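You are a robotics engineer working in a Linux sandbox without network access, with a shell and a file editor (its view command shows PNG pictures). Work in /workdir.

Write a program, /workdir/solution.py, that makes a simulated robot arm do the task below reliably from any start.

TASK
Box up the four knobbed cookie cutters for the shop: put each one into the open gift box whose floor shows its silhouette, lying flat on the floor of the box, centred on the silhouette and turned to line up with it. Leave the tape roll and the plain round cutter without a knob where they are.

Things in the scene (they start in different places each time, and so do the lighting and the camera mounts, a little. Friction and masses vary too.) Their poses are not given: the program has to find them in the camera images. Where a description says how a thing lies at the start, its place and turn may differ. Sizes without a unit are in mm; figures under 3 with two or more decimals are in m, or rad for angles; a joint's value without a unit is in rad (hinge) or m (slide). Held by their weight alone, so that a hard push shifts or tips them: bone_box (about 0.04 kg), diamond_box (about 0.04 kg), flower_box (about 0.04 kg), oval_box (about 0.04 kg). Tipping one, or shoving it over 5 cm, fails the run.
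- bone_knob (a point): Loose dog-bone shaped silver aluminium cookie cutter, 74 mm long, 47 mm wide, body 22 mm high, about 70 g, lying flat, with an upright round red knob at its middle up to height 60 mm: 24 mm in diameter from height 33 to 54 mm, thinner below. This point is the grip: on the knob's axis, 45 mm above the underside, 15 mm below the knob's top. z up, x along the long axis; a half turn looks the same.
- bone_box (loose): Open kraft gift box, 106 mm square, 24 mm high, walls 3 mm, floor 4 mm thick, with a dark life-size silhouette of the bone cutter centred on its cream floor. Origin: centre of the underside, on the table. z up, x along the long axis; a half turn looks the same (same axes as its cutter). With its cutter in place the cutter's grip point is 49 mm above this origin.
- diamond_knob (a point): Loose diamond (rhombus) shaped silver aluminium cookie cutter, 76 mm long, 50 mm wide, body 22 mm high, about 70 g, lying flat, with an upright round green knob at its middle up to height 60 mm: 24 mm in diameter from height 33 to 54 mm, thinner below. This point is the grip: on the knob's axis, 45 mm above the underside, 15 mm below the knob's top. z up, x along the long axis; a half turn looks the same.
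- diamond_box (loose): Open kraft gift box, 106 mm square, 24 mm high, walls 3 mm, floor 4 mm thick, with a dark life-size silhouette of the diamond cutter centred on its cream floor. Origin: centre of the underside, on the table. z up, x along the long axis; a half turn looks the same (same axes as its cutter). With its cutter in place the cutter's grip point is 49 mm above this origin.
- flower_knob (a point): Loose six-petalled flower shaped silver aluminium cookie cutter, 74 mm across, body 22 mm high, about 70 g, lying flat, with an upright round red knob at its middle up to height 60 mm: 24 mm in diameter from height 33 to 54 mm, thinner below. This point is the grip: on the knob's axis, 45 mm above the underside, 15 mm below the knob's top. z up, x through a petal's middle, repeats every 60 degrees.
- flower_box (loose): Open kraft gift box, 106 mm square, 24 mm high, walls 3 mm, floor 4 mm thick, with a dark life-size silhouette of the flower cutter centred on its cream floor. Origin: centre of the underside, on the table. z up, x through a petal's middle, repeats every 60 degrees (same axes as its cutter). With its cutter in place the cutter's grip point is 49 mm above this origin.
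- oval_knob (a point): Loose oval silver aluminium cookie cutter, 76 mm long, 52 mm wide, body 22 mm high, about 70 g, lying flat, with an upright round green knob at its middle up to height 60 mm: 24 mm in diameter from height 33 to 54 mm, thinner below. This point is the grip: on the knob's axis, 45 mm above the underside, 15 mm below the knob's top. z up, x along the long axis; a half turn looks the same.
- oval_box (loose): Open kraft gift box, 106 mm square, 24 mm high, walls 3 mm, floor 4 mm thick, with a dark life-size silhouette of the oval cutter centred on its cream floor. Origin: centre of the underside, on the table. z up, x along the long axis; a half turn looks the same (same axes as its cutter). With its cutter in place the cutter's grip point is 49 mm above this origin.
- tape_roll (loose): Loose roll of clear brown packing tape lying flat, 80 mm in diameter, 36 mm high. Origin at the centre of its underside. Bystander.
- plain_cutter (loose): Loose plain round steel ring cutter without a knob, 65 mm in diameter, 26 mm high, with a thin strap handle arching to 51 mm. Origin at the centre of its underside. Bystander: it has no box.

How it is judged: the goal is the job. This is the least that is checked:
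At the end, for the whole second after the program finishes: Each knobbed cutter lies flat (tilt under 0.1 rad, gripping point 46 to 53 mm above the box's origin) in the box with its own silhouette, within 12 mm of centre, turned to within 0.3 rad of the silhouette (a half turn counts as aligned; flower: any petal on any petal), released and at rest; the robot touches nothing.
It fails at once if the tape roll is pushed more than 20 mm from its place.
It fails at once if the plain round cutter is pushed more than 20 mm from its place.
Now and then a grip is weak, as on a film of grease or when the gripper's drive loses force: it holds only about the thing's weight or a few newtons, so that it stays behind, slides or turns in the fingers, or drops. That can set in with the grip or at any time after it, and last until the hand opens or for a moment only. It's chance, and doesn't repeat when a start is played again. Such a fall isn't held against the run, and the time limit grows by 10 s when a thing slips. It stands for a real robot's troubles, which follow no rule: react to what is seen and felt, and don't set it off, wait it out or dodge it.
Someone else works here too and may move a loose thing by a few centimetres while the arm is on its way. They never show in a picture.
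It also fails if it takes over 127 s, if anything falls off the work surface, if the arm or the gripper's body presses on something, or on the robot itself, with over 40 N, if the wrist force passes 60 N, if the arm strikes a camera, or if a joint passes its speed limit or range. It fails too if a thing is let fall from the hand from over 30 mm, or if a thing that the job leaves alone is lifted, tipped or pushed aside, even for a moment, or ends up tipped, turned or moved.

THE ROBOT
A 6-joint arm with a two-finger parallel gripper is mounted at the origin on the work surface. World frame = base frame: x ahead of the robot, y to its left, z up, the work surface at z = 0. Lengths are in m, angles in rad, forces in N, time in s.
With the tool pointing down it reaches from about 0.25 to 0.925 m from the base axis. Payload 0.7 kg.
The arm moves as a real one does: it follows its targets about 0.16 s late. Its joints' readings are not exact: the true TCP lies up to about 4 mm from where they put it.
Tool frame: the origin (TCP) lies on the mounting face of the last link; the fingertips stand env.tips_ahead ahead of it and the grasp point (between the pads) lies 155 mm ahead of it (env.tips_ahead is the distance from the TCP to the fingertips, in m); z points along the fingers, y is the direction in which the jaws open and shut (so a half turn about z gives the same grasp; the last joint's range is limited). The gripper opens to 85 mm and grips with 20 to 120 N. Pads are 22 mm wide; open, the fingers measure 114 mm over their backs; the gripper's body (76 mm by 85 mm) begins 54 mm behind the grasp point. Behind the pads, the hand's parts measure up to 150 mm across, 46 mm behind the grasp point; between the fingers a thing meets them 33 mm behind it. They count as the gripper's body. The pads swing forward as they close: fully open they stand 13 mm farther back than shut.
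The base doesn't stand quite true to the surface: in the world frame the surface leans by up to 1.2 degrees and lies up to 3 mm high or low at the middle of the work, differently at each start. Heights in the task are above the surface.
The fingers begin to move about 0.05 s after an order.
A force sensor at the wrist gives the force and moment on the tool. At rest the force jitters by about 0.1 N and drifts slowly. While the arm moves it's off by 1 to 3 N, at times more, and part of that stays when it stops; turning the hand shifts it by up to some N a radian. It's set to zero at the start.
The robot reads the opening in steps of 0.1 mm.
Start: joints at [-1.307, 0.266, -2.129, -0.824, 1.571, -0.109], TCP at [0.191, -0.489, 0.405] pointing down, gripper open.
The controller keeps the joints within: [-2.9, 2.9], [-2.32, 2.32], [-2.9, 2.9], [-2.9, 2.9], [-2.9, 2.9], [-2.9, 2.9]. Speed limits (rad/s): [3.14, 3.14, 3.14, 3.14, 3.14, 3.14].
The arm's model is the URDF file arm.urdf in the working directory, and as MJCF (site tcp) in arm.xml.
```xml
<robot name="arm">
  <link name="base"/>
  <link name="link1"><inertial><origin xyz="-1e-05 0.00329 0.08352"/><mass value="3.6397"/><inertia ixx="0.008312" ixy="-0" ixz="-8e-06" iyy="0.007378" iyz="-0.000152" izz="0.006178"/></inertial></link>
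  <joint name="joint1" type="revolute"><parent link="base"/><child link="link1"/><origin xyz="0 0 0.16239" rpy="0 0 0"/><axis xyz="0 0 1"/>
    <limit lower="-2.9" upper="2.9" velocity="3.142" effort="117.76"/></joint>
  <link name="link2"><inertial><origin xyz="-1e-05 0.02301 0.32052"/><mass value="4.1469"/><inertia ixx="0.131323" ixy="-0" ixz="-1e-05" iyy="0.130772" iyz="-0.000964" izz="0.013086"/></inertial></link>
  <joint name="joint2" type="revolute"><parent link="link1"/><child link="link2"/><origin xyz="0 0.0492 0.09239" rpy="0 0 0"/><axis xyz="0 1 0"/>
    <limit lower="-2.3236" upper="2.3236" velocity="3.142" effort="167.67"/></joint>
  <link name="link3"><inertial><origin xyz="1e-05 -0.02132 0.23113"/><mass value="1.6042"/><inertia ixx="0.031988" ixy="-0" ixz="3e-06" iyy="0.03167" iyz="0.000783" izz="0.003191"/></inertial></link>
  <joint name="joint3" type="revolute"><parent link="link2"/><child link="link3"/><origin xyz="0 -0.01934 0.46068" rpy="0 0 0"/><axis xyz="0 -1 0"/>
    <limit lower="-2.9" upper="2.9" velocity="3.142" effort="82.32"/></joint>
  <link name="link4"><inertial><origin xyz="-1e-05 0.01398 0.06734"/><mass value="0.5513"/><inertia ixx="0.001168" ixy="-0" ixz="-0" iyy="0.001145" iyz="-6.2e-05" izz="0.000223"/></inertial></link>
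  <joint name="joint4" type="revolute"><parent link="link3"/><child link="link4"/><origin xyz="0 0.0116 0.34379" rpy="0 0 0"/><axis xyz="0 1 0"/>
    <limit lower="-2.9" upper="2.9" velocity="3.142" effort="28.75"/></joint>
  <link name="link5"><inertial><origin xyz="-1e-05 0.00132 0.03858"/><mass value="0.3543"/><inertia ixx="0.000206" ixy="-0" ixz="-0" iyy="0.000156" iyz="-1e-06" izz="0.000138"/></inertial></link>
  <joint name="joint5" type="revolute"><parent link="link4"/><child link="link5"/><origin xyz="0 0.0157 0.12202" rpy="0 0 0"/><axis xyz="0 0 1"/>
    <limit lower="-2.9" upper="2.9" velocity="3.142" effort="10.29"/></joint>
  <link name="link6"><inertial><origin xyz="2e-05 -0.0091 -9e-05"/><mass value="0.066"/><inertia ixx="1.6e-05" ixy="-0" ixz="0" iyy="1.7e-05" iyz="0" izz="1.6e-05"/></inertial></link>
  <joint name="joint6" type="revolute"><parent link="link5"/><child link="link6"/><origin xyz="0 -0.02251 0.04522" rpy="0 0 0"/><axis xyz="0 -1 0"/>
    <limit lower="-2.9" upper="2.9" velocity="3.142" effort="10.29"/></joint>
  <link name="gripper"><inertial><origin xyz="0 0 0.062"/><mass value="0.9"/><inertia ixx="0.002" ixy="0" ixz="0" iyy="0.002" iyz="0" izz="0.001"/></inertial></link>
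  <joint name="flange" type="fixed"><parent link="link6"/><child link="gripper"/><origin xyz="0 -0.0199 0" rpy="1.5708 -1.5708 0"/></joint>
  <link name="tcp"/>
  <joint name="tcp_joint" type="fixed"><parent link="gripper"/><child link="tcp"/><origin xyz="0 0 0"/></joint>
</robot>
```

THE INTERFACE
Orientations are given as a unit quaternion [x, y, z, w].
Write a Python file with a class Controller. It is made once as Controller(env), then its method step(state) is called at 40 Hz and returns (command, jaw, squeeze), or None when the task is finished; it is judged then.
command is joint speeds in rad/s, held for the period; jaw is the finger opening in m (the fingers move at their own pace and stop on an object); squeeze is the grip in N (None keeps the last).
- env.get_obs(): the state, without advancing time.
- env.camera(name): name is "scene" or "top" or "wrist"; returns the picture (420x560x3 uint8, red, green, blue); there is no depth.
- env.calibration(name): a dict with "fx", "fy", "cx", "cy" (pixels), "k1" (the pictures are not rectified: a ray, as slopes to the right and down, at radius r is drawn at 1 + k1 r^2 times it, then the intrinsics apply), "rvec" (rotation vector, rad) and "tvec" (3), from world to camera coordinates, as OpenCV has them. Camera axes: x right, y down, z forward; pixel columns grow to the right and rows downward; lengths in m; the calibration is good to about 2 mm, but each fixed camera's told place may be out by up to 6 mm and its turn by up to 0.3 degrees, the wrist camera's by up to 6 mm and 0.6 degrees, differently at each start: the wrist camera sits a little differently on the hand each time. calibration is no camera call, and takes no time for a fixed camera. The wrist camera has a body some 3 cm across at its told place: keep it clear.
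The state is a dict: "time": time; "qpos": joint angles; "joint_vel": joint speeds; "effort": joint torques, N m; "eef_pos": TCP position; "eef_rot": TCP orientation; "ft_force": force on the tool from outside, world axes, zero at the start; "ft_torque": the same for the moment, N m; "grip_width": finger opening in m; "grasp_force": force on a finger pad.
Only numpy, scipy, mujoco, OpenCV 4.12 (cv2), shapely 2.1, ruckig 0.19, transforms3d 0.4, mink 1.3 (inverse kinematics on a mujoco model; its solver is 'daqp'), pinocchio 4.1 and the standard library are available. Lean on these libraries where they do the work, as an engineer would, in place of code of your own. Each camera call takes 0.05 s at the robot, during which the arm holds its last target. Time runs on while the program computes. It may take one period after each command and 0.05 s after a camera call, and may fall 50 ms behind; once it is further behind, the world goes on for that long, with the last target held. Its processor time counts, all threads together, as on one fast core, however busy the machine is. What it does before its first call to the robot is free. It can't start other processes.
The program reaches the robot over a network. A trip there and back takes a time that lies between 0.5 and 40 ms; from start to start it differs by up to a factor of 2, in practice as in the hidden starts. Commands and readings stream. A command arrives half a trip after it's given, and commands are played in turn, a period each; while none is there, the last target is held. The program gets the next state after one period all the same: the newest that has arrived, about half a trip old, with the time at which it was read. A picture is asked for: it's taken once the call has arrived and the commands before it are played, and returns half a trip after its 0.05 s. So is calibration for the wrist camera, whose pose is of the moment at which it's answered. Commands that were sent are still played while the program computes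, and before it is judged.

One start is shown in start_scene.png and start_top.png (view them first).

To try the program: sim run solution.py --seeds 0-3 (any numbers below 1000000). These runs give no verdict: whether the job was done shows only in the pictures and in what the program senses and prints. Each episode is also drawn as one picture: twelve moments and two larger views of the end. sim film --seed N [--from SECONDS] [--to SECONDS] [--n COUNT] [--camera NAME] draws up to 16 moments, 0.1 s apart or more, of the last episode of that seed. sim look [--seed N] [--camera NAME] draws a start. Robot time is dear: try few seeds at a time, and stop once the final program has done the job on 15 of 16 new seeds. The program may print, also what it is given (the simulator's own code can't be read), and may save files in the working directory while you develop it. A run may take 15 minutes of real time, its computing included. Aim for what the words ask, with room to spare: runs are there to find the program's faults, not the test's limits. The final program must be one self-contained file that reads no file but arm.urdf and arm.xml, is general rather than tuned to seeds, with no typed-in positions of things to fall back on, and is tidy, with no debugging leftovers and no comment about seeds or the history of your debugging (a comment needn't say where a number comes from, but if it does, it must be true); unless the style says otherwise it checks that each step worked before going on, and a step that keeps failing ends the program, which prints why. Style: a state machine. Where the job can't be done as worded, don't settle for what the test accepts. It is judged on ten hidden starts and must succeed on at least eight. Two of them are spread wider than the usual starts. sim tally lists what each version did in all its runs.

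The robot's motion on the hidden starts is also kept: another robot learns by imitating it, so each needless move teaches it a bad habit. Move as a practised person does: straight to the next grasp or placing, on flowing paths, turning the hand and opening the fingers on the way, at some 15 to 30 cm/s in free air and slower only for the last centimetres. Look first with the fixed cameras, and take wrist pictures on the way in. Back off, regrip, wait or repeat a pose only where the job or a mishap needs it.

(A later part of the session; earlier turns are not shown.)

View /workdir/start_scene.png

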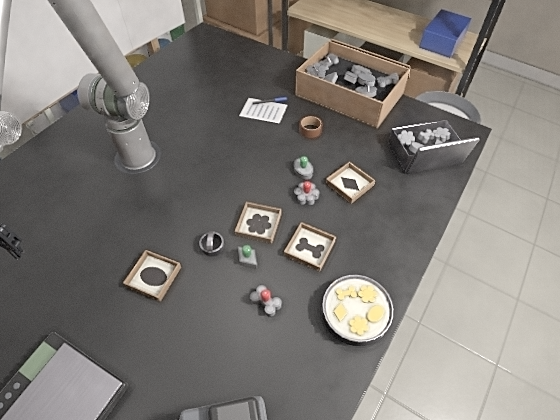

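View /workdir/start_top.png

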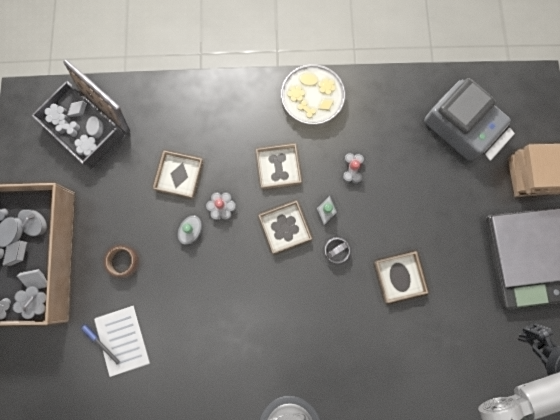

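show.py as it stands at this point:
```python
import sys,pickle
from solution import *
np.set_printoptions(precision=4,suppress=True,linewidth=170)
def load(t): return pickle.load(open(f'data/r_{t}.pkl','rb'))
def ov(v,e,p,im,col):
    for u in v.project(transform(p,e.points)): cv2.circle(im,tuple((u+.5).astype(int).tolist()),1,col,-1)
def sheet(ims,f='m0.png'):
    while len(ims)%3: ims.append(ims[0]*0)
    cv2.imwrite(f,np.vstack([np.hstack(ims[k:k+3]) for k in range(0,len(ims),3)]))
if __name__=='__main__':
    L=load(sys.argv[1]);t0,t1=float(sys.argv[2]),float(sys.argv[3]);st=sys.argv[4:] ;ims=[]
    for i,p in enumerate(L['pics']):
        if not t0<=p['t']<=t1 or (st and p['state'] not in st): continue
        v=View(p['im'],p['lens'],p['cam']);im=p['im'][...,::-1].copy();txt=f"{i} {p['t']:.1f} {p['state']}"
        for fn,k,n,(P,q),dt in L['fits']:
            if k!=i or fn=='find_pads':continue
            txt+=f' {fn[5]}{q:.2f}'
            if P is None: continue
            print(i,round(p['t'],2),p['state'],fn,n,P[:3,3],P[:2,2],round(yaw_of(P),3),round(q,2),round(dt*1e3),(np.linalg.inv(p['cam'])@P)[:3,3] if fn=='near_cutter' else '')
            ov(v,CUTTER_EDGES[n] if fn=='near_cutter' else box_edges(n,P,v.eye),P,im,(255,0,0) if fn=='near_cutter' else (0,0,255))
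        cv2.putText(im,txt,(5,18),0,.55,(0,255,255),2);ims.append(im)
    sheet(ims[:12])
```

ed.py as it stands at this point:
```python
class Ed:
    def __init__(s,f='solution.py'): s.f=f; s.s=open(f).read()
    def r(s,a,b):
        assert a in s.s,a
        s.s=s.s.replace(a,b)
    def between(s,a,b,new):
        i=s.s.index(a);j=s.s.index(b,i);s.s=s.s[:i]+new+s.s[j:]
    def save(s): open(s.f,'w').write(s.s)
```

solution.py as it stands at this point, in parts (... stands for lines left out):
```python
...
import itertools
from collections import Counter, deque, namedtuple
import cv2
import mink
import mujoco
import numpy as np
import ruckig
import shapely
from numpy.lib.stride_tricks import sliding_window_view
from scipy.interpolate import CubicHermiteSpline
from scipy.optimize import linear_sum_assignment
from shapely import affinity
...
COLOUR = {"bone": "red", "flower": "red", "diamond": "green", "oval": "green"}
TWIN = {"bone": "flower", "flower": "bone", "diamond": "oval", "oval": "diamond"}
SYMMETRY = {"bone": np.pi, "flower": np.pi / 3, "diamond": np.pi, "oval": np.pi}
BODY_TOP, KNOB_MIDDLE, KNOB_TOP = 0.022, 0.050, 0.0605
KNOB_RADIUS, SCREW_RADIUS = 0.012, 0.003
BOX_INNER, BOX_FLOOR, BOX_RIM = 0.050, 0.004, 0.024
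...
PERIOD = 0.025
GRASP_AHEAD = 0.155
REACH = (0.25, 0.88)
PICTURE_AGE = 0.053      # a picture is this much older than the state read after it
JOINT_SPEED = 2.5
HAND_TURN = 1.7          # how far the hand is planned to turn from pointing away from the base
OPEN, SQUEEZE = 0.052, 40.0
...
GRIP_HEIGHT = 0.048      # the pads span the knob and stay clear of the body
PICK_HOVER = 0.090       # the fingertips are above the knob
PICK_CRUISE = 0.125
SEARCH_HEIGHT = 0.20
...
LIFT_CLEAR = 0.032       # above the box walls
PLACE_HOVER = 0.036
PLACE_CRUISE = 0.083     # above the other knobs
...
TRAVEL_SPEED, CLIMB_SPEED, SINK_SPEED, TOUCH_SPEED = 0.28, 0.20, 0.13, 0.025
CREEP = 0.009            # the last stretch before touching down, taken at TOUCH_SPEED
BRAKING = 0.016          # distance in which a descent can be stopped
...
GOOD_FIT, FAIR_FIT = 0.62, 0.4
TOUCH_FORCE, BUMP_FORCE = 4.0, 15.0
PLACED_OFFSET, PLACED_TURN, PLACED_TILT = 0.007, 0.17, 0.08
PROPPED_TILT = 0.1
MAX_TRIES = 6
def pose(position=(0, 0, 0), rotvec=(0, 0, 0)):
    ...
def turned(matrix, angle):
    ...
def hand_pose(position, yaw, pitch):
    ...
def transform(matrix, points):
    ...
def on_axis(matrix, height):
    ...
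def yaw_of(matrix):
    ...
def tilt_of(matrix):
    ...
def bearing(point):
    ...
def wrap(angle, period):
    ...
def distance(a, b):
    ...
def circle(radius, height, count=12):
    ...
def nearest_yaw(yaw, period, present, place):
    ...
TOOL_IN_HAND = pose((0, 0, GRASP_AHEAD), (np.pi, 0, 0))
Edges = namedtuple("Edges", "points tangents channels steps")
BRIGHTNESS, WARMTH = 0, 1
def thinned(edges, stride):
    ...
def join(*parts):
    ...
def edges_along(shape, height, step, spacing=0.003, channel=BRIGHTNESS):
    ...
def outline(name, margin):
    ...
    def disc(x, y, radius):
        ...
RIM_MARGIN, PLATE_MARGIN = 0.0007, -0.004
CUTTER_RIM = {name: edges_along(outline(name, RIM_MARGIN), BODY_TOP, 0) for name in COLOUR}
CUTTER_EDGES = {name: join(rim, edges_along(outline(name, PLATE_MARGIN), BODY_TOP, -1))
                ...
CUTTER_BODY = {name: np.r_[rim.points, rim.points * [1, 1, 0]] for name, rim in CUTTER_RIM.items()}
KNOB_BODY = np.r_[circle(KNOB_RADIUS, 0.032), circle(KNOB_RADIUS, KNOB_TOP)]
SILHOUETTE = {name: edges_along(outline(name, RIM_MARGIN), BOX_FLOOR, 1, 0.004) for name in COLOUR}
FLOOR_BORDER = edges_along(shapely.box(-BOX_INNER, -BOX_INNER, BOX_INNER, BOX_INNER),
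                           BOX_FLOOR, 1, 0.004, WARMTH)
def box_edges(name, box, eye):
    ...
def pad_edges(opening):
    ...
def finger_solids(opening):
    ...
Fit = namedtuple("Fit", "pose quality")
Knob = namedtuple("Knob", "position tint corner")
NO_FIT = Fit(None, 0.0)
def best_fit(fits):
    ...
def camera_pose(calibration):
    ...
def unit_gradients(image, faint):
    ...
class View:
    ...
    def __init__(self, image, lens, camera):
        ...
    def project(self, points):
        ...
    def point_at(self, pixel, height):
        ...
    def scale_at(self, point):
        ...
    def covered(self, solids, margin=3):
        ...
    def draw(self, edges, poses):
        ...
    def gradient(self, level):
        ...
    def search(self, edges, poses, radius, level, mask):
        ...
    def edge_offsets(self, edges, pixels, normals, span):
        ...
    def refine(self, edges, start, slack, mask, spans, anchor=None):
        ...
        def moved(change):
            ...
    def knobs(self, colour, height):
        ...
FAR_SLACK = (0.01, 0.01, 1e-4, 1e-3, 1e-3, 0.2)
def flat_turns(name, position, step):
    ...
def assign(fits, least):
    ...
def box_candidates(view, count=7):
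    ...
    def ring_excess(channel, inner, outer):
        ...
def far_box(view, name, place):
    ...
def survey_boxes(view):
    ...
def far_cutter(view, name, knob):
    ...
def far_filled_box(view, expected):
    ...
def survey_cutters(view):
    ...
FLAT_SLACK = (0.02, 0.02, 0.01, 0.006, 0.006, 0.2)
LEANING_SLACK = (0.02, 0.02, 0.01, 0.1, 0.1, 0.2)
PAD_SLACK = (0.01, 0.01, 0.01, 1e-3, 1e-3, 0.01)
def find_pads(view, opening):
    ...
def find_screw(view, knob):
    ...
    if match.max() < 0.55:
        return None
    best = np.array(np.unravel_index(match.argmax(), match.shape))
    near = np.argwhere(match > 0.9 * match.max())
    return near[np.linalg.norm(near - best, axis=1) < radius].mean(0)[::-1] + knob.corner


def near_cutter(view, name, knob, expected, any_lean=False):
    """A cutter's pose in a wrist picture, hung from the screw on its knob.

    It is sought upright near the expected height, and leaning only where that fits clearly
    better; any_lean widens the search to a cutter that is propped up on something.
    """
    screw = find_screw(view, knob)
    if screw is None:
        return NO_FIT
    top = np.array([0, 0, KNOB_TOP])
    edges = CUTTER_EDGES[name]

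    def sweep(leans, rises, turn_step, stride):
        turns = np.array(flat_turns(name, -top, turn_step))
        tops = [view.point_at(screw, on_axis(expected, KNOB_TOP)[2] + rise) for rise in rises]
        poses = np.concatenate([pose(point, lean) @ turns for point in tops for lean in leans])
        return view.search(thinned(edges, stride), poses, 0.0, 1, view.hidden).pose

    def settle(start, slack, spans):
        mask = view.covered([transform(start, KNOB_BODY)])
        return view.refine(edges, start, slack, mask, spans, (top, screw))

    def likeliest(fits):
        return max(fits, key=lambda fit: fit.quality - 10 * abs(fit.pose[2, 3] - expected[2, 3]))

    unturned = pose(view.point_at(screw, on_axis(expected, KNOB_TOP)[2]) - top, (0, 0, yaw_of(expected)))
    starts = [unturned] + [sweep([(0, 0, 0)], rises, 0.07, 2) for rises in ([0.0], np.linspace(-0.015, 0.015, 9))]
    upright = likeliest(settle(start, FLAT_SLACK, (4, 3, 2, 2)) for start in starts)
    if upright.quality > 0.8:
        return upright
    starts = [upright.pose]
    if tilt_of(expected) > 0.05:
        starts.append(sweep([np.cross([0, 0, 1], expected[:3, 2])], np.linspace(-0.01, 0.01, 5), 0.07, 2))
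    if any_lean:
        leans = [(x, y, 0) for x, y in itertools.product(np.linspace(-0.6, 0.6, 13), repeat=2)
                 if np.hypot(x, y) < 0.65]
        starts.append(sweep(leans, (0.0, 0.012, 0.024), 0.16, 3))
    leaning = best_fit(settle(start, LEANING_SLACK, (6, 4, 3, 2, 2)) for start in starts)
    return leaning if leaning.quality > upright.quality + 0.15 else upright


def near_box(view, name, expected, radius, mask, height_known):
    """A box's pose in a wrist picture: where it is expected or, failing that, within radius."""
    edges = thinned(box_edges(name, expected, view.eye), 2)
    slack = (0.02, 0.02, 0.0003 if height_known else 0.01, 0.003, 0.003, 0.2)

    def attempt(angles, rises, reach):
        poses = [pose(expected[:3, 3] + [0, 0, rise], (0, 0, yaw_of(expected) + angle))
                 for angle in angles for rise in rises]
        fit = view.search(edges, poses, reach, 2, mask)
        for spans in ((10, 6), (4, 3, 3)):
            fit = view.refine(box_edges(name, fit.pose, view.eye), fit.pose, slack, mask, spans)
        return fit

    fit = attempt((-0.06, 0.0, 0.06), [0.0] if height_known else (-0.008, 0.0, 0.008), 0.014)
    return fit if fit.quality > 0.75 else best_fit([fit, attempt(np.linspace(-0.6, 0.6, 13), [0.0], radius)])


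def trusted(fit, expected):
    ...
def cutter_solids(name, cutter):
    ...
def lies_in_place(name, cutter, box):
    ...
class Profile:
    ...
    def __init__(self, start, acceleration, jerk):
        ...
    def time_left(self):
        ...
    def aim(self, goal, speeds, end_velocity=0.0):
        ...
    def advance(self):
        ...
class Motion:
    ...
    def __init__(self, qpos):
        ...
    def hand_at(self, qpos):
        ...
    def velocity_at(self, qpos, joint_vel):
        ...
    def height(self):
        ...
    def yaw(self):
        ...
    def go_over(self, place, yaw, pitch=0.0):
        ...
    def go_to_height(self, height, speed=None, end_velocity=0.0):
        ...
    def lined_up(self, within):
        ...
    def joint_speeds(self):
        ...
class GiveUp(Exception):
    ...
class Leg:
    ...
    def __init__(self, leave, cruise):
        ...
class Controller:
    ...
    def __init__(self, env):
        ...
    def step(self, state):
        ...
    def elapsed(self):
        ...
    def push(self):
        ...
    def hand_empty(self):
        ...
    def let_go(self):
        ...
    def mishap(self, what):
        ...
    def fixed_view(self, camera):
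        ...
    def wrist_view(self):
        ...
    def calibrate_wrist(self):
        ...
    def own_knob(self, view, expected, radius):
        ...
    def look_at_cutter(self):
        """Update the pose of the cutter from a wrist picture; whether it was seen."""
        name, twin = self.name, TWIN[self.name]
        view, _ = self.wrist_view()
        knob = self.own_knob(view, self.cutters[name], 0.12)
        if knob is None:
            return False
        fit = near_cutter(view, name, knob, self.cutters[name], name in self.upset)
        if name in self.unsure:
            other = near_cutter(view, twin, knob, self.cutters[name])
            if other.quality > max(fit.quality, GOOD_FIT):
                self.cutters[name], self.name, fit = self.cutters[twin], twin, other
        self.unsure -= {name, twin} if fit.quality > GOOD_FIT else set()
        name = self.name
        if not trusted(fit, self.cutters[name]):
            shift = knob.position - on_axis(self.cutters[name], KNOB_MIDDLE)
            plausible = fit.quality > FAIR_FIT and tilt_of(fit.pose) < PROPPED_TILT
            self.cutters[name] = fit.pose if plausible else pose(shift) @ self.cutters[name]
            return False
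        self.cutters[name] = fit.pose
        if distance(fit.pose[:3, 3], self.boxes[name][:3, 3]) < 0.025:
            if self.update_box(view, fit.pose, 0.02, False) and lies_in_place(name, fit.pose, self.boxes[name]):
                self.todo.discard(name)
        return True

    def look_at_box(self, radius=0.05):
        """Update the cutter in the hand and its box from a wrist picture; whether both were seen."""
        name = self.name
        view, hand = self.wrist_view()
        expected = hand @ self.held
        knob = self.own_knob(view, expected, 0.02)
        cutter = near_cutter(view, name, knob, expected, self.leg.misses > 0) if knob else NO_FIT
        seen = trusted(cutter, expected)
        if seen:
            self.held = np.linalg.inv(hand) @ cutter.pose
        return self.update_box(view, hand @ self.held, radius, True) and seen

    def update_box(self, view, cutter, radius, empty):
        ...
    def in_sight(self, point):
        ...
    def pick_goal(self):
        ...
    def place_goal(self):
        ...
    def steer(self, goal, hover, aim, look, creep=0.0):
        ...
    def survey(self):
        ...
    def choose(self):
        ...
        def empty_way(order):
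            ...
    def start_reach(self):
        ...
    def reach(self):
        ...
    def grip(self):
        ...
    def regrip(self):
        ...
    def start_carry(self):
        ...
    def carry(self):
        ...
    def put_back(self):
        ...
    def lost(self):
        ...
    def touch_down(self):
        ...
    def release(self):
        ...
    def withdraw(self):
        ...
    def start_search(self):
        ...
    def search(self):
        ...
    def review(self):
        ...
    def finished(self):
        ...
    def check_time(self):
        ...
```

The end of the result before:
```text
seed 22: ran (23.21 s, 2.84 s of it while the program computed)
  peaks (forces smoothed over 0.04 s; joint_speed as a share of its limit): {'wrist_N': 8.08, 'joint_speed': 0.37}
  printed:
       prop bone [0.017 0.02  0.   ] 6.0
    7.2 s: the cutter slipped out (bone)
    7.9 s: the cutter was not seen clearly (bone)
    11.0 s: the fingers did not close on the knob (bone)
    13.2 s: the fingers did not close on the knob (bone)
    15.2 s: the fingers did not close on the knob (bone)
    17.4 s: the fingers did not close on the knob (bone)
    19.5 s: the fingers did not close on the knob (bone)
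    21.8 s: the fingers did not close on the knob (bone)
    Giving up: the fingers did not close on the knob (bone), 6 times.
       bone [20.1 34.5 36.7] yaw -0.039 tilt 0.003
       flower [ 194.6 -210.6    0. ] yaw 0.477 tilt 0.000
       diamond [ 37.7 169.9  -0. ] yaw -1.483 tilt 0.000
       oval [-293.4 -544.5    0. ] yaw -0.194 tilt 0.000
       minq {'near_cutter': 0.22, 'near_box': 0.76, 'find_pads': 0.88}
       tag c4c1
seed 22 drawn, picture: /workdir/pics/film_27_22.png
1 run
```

```bash
cd /workdir; python3 show.py c4c1 7 14
```

View /workdir/m0.png

```text
6 7.61 reach near_cutter bone [ 0.7175 -0.0426  0.0231] [-0.0015  0.0051] 0.06 0.51 312 [0.0171 0.0228 0.199 ]
7 7.87 reach near_cutter bone [ 0.7167 -0.0412  0.0295] [ 0.0014 -0.0017] 0.059 0.43 208 [0.0152 0.0205 0.2217]
9 8.95 reach near_cutter bone [ 0.7115 -0.0416  0.0351] [0.0034 0.0008] 0.07 0.32 276 [ 0.0182 -0.0474  0.2937]
10 9.75 reach near_cutter bone [ 0.713  -0.043   0.0271] [-0.0025  0.0021] 0.143 0.36 208 [ 0.0136 -0.0074  0.2667]
11 9.97 reach near_cutter bone [ 0.7179 -0.0419  0.0317] [-0.0043 -0.0015] 0.041 0.43 296 [0.015  0.0017 0.2427]
12 11.41 reach near_cutter bone [ 0.7305 -0.036   0.0326] [0.0052 0.0001] 3.081 0.33 312 [0.0119 0.0062 0.1923]
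13 11.98 reach near_cutter bone [ 0.7191 -0.0401  0.0326] [-0.0038  0.0002] 0.013 0.44 244 [0.0158 0.0076 0.2499]
14 12.28 reach near_cutter bone [ 0.7196 -0.0397  0.0325] [-0.0031 -0.0002] 0.006 0.5 208 [0.0183 0.013  0.2496]
15 13.63 reach near_cutter bone [ 0.7311 -0.0331  0.0333] [0.0034 0.0001] 3.088 0.34 208 [0.0112 0.0068 0.1935]
```

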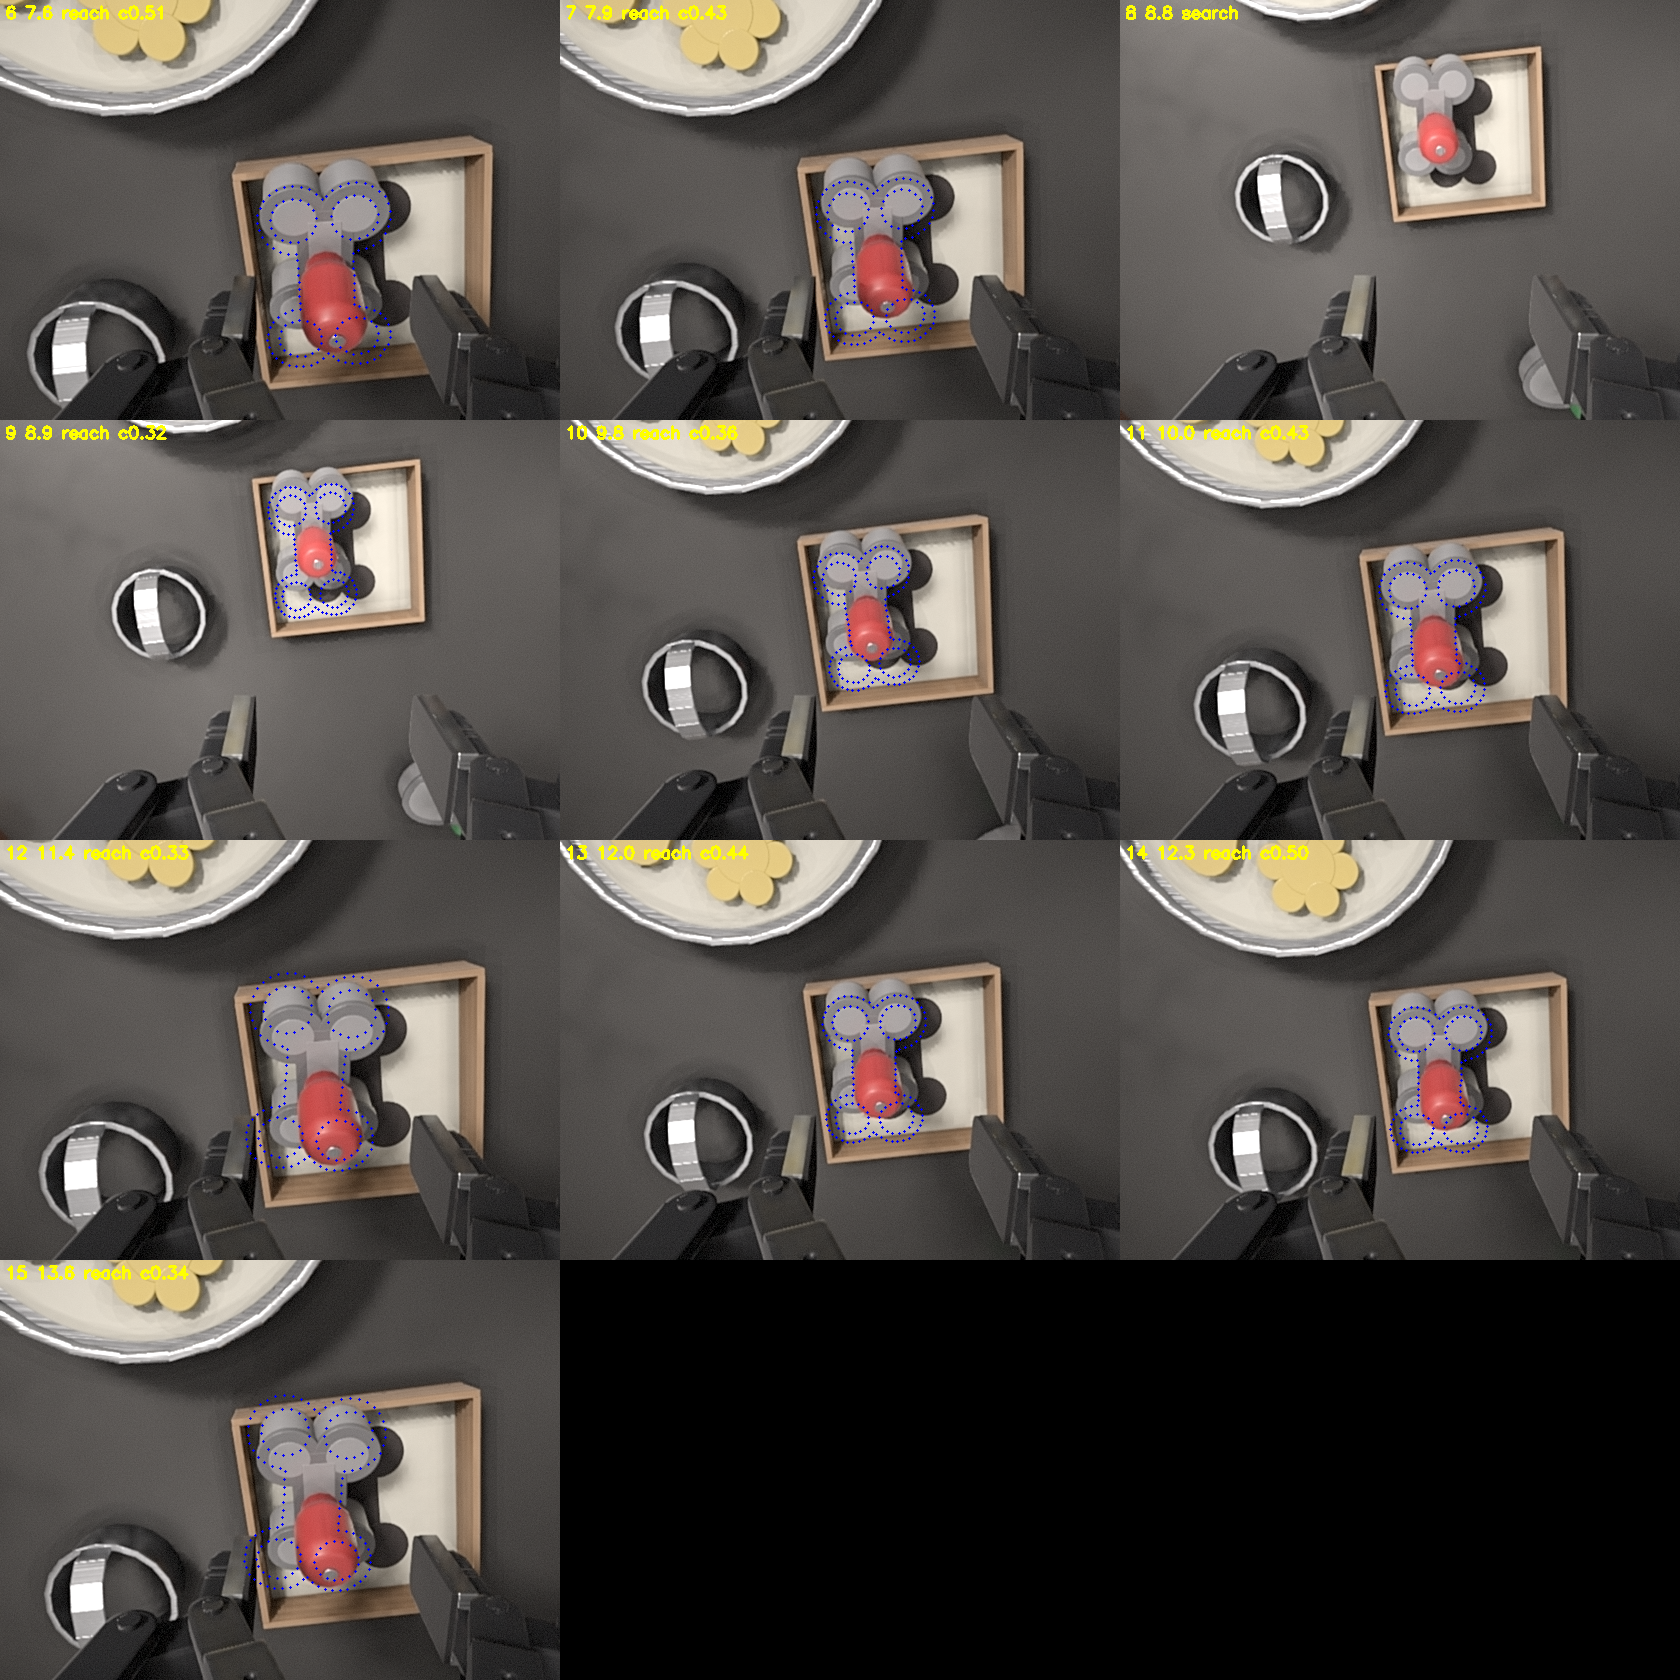

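```bash
cd /workdir; python3 - <<'E'
from ed import *
e=Ed()
e.between("def near_cutter","def near_box",'''def near_cutter(view, name, knob, expected, table=None):
    """A cutter's pose in a wrist picture, hung from the screw on its knob.

    It is sought upright near the expected height, and leaning only where that fits clearly
    better. Given the table's height, it is also sought propped up on something there.
    """
    screw = find_screw(view, knob)
    if screw is None:
        return NO_FIT
    top = np.array([0, 0, KNOB_TOP])
    height = on_axis(expected, KNOB_TOP)[2]
    edges = CUTTER_EDGES[name]

    def sweep(leans, heights, turn_step, stride):
        turns = np.array(flat_turns(name, -top, turn_step))
        tops = [view.point_at(screw, z) for z in heights]
        poses = np.concatenate([pose(point, lean) @ turns for point in tops for lean in leans])
        return view.search(thinned(edges, stride), poses, 0.0, 1, view.hidden).pose

    def settle(start, slack, spans):
        mask = view.covered([transform(start, KNOB_BODY)])
        return view.refine(edges, start, slack, mask, spans, (top, screw))

    heights = height + np.linspace(-0.015, 0.015, 9)
    starts = [pose(view.point_at(screw, height) - top, (0, 0, yaw_of(expected))),
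              sweep([(0, 0, 0)], [height], 0.07, 2), sweep([(0, 0, 0)], heights, 0.07, 2)]
    upright = max((settle(start, FLAT_SLACK, (4, 3, 2, 2)) for start in starts),
                  key=lambda fit: fit.quality - 10 * abs(fit.pose[2, 3] - expected[2, 3]))
    if upright.quality > 0.75:
        return upright

    starts = [upright.pose, sweep([np.cross([0, 0, 1], expected[:3, 2])], heights, 0.07, 2)]
    leaning = best_fit(settle(start, LEANING_SLACK, (6, 4, 3, 2, 2)) for start in starts)
    if table is not None and max(upright.quality, leaning.quality) < GOOD_FIT:
        leans = [(x, y, 0) for x, y in itertools.product(np.linspace(-0.64, 0.64, 17), repeat=2)
                 if np.hypot(x, y) < 0.65]
        starts = [sweep(leans, [table + z], 0.13, 3) for z in np.linspace(0.056, 0.091, 6)]
        leaning = best_fit(settle(start, LEANING_SLACK, (6, 4, 3, 2, 2)) for start in starts)
    return leaning if leaning.quality > upright.quality + 0.15 else upright


''')
e.r("fit = near_cutter(view, name, knob, self.cutters[name], name in self.upset)","fit = near_cutter(view, name, knob, self.cutters[name], self.boxes[name][2, 3] if name in self.upset else None)")
e.r('''        cutter = near_cutter(view, name, knob, expected, self.leg.misses > 0) if knob else NO_FIT
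''','''        # If it has swung in the fingers, it looks like one propped up at about that height.
        table = expected[2, 3] - 0.015 if self.leg.misses else None
        cutter = near_cutter(view, name, knob, expected, table) if knob else NO_FIT
''')
e.r('''            plausible = fit.quality > FAIR_FIT and tilt_of(fit.pose) < PROPPED_TILT
            self.cutters[name] = fit.pose if plausible else pose(shift) @ self.cutters[name]
''','''            self.cutters[name] = pose(shift) @ self.cutters[name]
''')
e.save()
E
cat > t9.py <<'E'
from show import *
import time
L=load('c4c1');ims=[]
for i in range(6,20):
    p=L['pics'][i];v=View(p['im'],p['lens'],p['cam']);hand=p['cam']@np.linalg.inv(L['pics'][0]['cam']);v.hidden=v.covered([transform(hand,s) for s in finger_solids(p['w'])])
    E=L['pics'][6]['cutters']['bone'];k=min(v.knobs('red',.062),key=lambda k:distance(k.position,E[:3,3]));t=time.process_time()
    F=near_cutter(v,'bone',k,E,p['boxes']['bone'][2,3])
    if F.pose is None: print(i,'none');continue
    print(i,F.pose[:3,3],F.pose[:2,2],round(F.quality,2),round(time.process_time()-t,2));im=p['im'][...,::-1].copy();ov(v,CUTTER_EDGES['bone'],F.pose,im,(255,0,0));ims.append(im)
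sheet(ims[:6])
E
python3 t9.py
```

View /workdir/m0.png

```text
6 [ 0.7175 -0.0426  0.0231] [-0.0015  0.0051] 0.51 0.57
7 [ 0.7238 -0.039   0.0139] [-0.2418 -0.0762] 0.66 0.57
8 [ 0.7253 -0.0417  0.0135] [-0.2849 -0.0266] 0.93 0.78
9 [ 0.7245 -0.0416  0.0125] [-0.2834 -0.0283] 0.84 0.78
10 [ 0.723  -0.0387  0.0176] [-0.2423 -0.081 ] 0.63 0.87
11 [ 0.7239 -0.0387  0.0151] [-0.245  -0.0815] 0.66 0.83
12 [ 0.7178 -0.0403  0.0241] [ 0.0027 -0.0025] 0.49 0.74
13 [ 0.7237 -0.0375  0.0154] [-0.23   -0.0715] 0.63 0.65
14 [ 0.7241 -0.0372  0.0152] [-0.2374 -0.0757] 0.68 0.49
15 [ 0.7243 -0.0341  0.0134] [-0.2359 -0.0753] 0.64 0.46
16 [ 0.7246 -0.0372  0.0109] [-0.2778 -0.0251] 0.72 0.5
17 [ 0.7247 -0.0373  0.0111] [-0.2789 -0.0273] 0.74 0.5
18 [ 0.7246 -0.0309  0.0132] [-0.236  -0.0794] 0.69 0.51
19 [ 0.7249 -0.0341  0.0108] [-0.2756 -0.0292] 0.72 0.61
```

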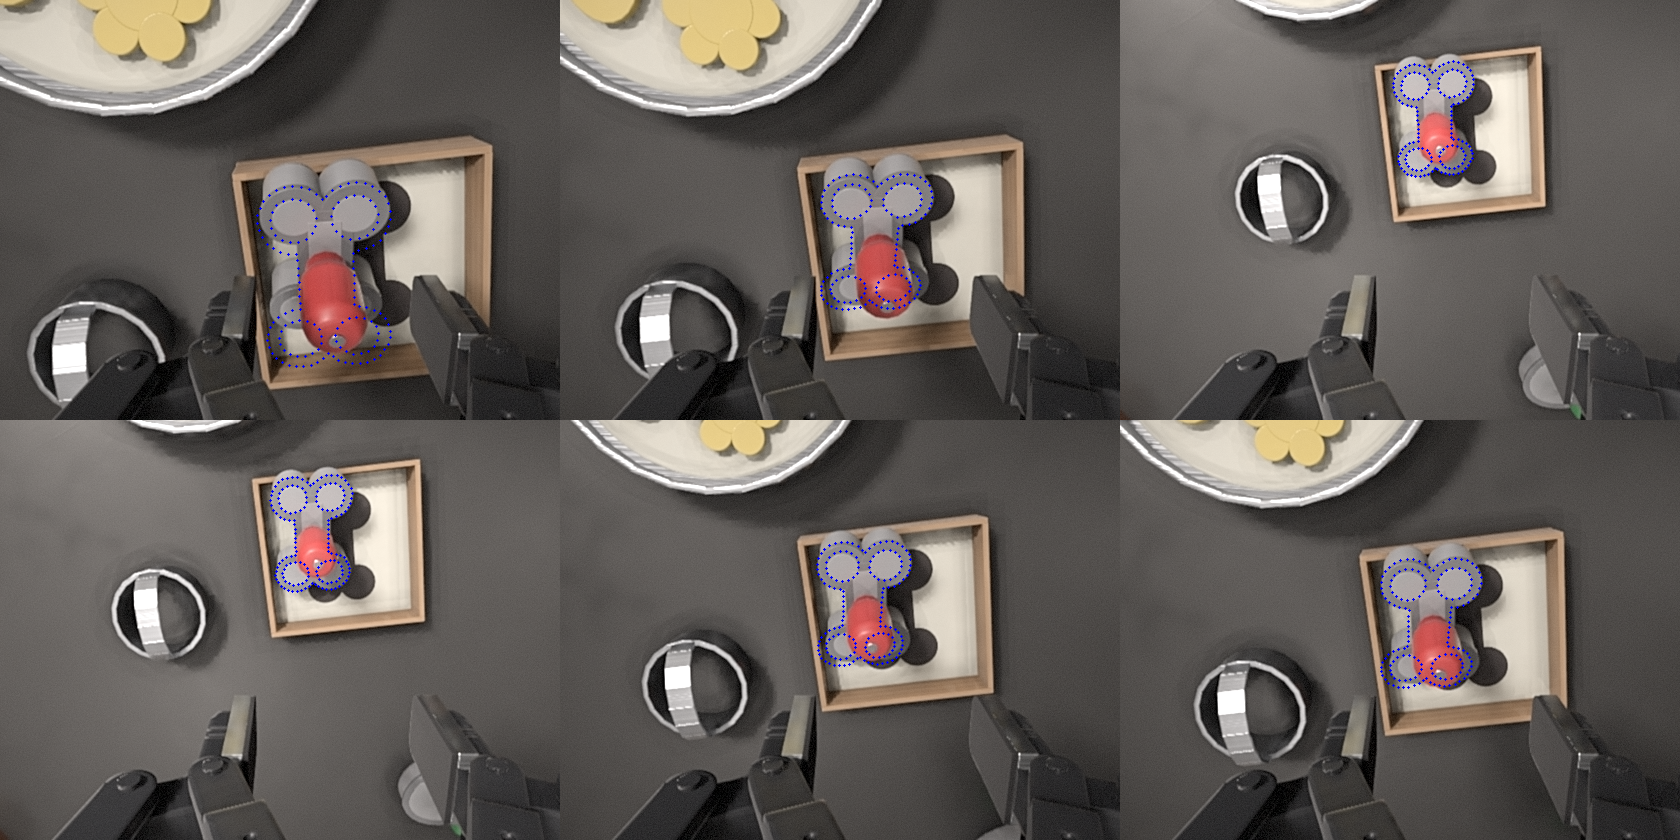

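```bash
cd /workdir; python3 - <<'E'
from ed import *
e=Ed()
e.r("    return leaning if leaning.quality > upright.quality + 0.15 else upright","    margin = 0.15 if upright.quality > GOOD_FIT else 0.05\n    return leaning if leaning.quality > upright.quality + margin else upright")
e.r("for spans in","for spans in")
e.r('''        mask = view.covered([transform(start, KNOB_BODY)])
        return view.refine(edges, start, slack, mask, spans, (top, screw))
''','''        mask = view.covered([transform(start, KNOB_BODY)])
        return view.refine(edges, start, slack, mask, spans, (top, screw))
''')
e.r("        leaning = best_fit(settle(start, LEANING_SLACK, (6, 4, 3, 2, 2)) for start in starts)\n    margin","        leaning = best_fit(settle(start, LEANING_SLACK, (10, 8, 6, 4, 3, 2, 2)) for start in starts)\n    margin")
e.r("np.linspace(-0.64, 0.64, 17)","np.linspace(-0.63, 0.63, 15)");e.r("np.linspace(0.056, 0.091, 6)","np.linspace(0.058, 0.088, 5)")
e.save()
E
python3 t9.py; cat solution.py hook.py inj2.py > devdrop.py; sim run devdrop.py --seeds 22-23
```

```text
6 [ 0.7222 -0.04    0.0149] [-0.1837 -0.0575] 0.66 0.44
7 [ 0.7225 -0.0396  0.0165] [-0.1854 -0.0602] 0.66 0.48
8 [ 0.7253 -0.0417  0.0136] [-0.2844 -0.0274] 0.93 0.48
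9 [ 0.7247 -0.0418  0.0139] [-0.2827 -0.0237] 0.96 0.37
10 [ 0.7235 -0.0421  0.0139] [-0.2783 -0.027 ] 0.81 0.35
11 [ 0.7244 -0.0422  0.0127] [-0.2754 -0.0272] 0.83 0.36
12 [ 0.7227 -0.0384  0.0143] [-0.1863 -0.0567] 0.63 0.43
13 [ 0.7243 -0.0404  0.012 ] [-0.2741 -0.028 ] 0.81 0.53
14 [ 0.7244 -0.0371  0.0144] [-0.2525 -0.0789] 0.67 0.44
15 [ 0.7243 -0.0363  0.0089] [-0.2909 -0.0483] 0.66 0.43
16 [ 0.7248 -0.037   0.0119] [-0.274 -0.027] 0.81 0.42
17 [ 0.7246 -0.0371  0.0115] [-0.2741 -0.0289] 0.8 0.45
18 [ 0.7245 -0.0328  0.0086] [-0.2898 -0.0588] 0.65 0.48
19 [ 0.725  -0.034   0.0118] [-0.27   -0.0298] 0.83 0.47
seed 22: ran (47.07 s, 0.9 s of it while the program computed)
  peaks (forces smoothed over 0.04 s; joint_speed as a share of its limit): {'wrist_N': 18.79, 'joint_speed': 0.49}
  printed:
       prop bone [-0.021  0.021  0.   ] 5.3
    6.6 s: the cutter slipped out (bone)
       touch bone above 4.6 push 9.4
       prop oval [0.015 0.028 0.   ] 16.3
    17.6 s: the cutter slipped out (oval)
       touch oval above 3.5 push 8.8
    25.6 s: the grip went weak while lifting (flower)
    25.8 s: the cutter slipped out (flower)
       prop flower [0.026 0.005 0.   ] 29.3
    30.6 s: the cutter slipped out (flower)
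       touch flower above 3.6 push 7.3
       prop diamond [ 0.015 -0.017  0.   ] 40.3
    41.5 s: the cutter slipped out (diamond)
       touch diamond above 2.3 push 12.6
    45.6 s: all four cutters were seen in place.
       bone [0.7 0.5 6.6] yaw -0.007 tilt 0.005
       flower [-0.6 -1.1  6.1] yaw 0.000 tilt 0.007
       diamond [ 0.6 -0.5  6.3] yaw 0.005 tilt 0.000
       oval [2.7 0.5 5.3] yaw 0.013 tilt 0.005
       minq {'near_cutter': 0.29, 'near_box': 0.95, 'find_pads': 0.88}
       tag c4c1
seed 23: ran (30.48 s, 0.76 s of it while the program computed)
  peaks (forces smoothed over 0.04 s; joint_speed as a share of its limit): {'wrist_N': 58.85, 'joint_speed': 0.45}; upsets: ['bone_cutter was moved 27 mm at 1.9 s']
  printed:
       prop bone [ 0.007 -0.025  0.   ] 6.1
    7.3 s: the cutter slipped out (bone)
       touch bone above 1.6 push 12.2
       prop diamond [ 0.013 -0.021  0.   ] 15.3
    16.5 s: the cutter slipped out (diamond)
    17.4 s: the cutter was not seen clearly (diamond)
    22.9 s: the cutter met something on the way down (diamond)
    24.1 s: the cutter met something on the way down (diamond)
    25.4 s: the cutter met something on the way down (diamond)
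    26.6 s: the cutter met something on the way down (diamond)
    27.8 s: the cutter met something on the way down (diamond)
    29.0 s: the cutter met something on the way down (diamond)
    Giving up: the cutter met something on the way down (diamond), 6 times.
       bone [-0.1 -0.3  6.2] yaw 0.079 tilt 0.002
       flower [ 2.059e+02 -7.789e+02  1.000e-01] yaw 0.049 tilt 0.000
       diamond [-16.   17.9  20.3] yaw 0.030 tilt 0.527
       oval [259.8  41.3   0. ] yaw 0.067 tilt 0.000
       minq {'near_cutter': 0.35, 'near_box': 0.93, 'find_pads': 0.69}
       tag 8eb7
seed 22 drawn, picture: /workdir/pics/film_29_22.png
seed 23 drawn, picture: /workdir/pics/film_29_23.png
2 run
```

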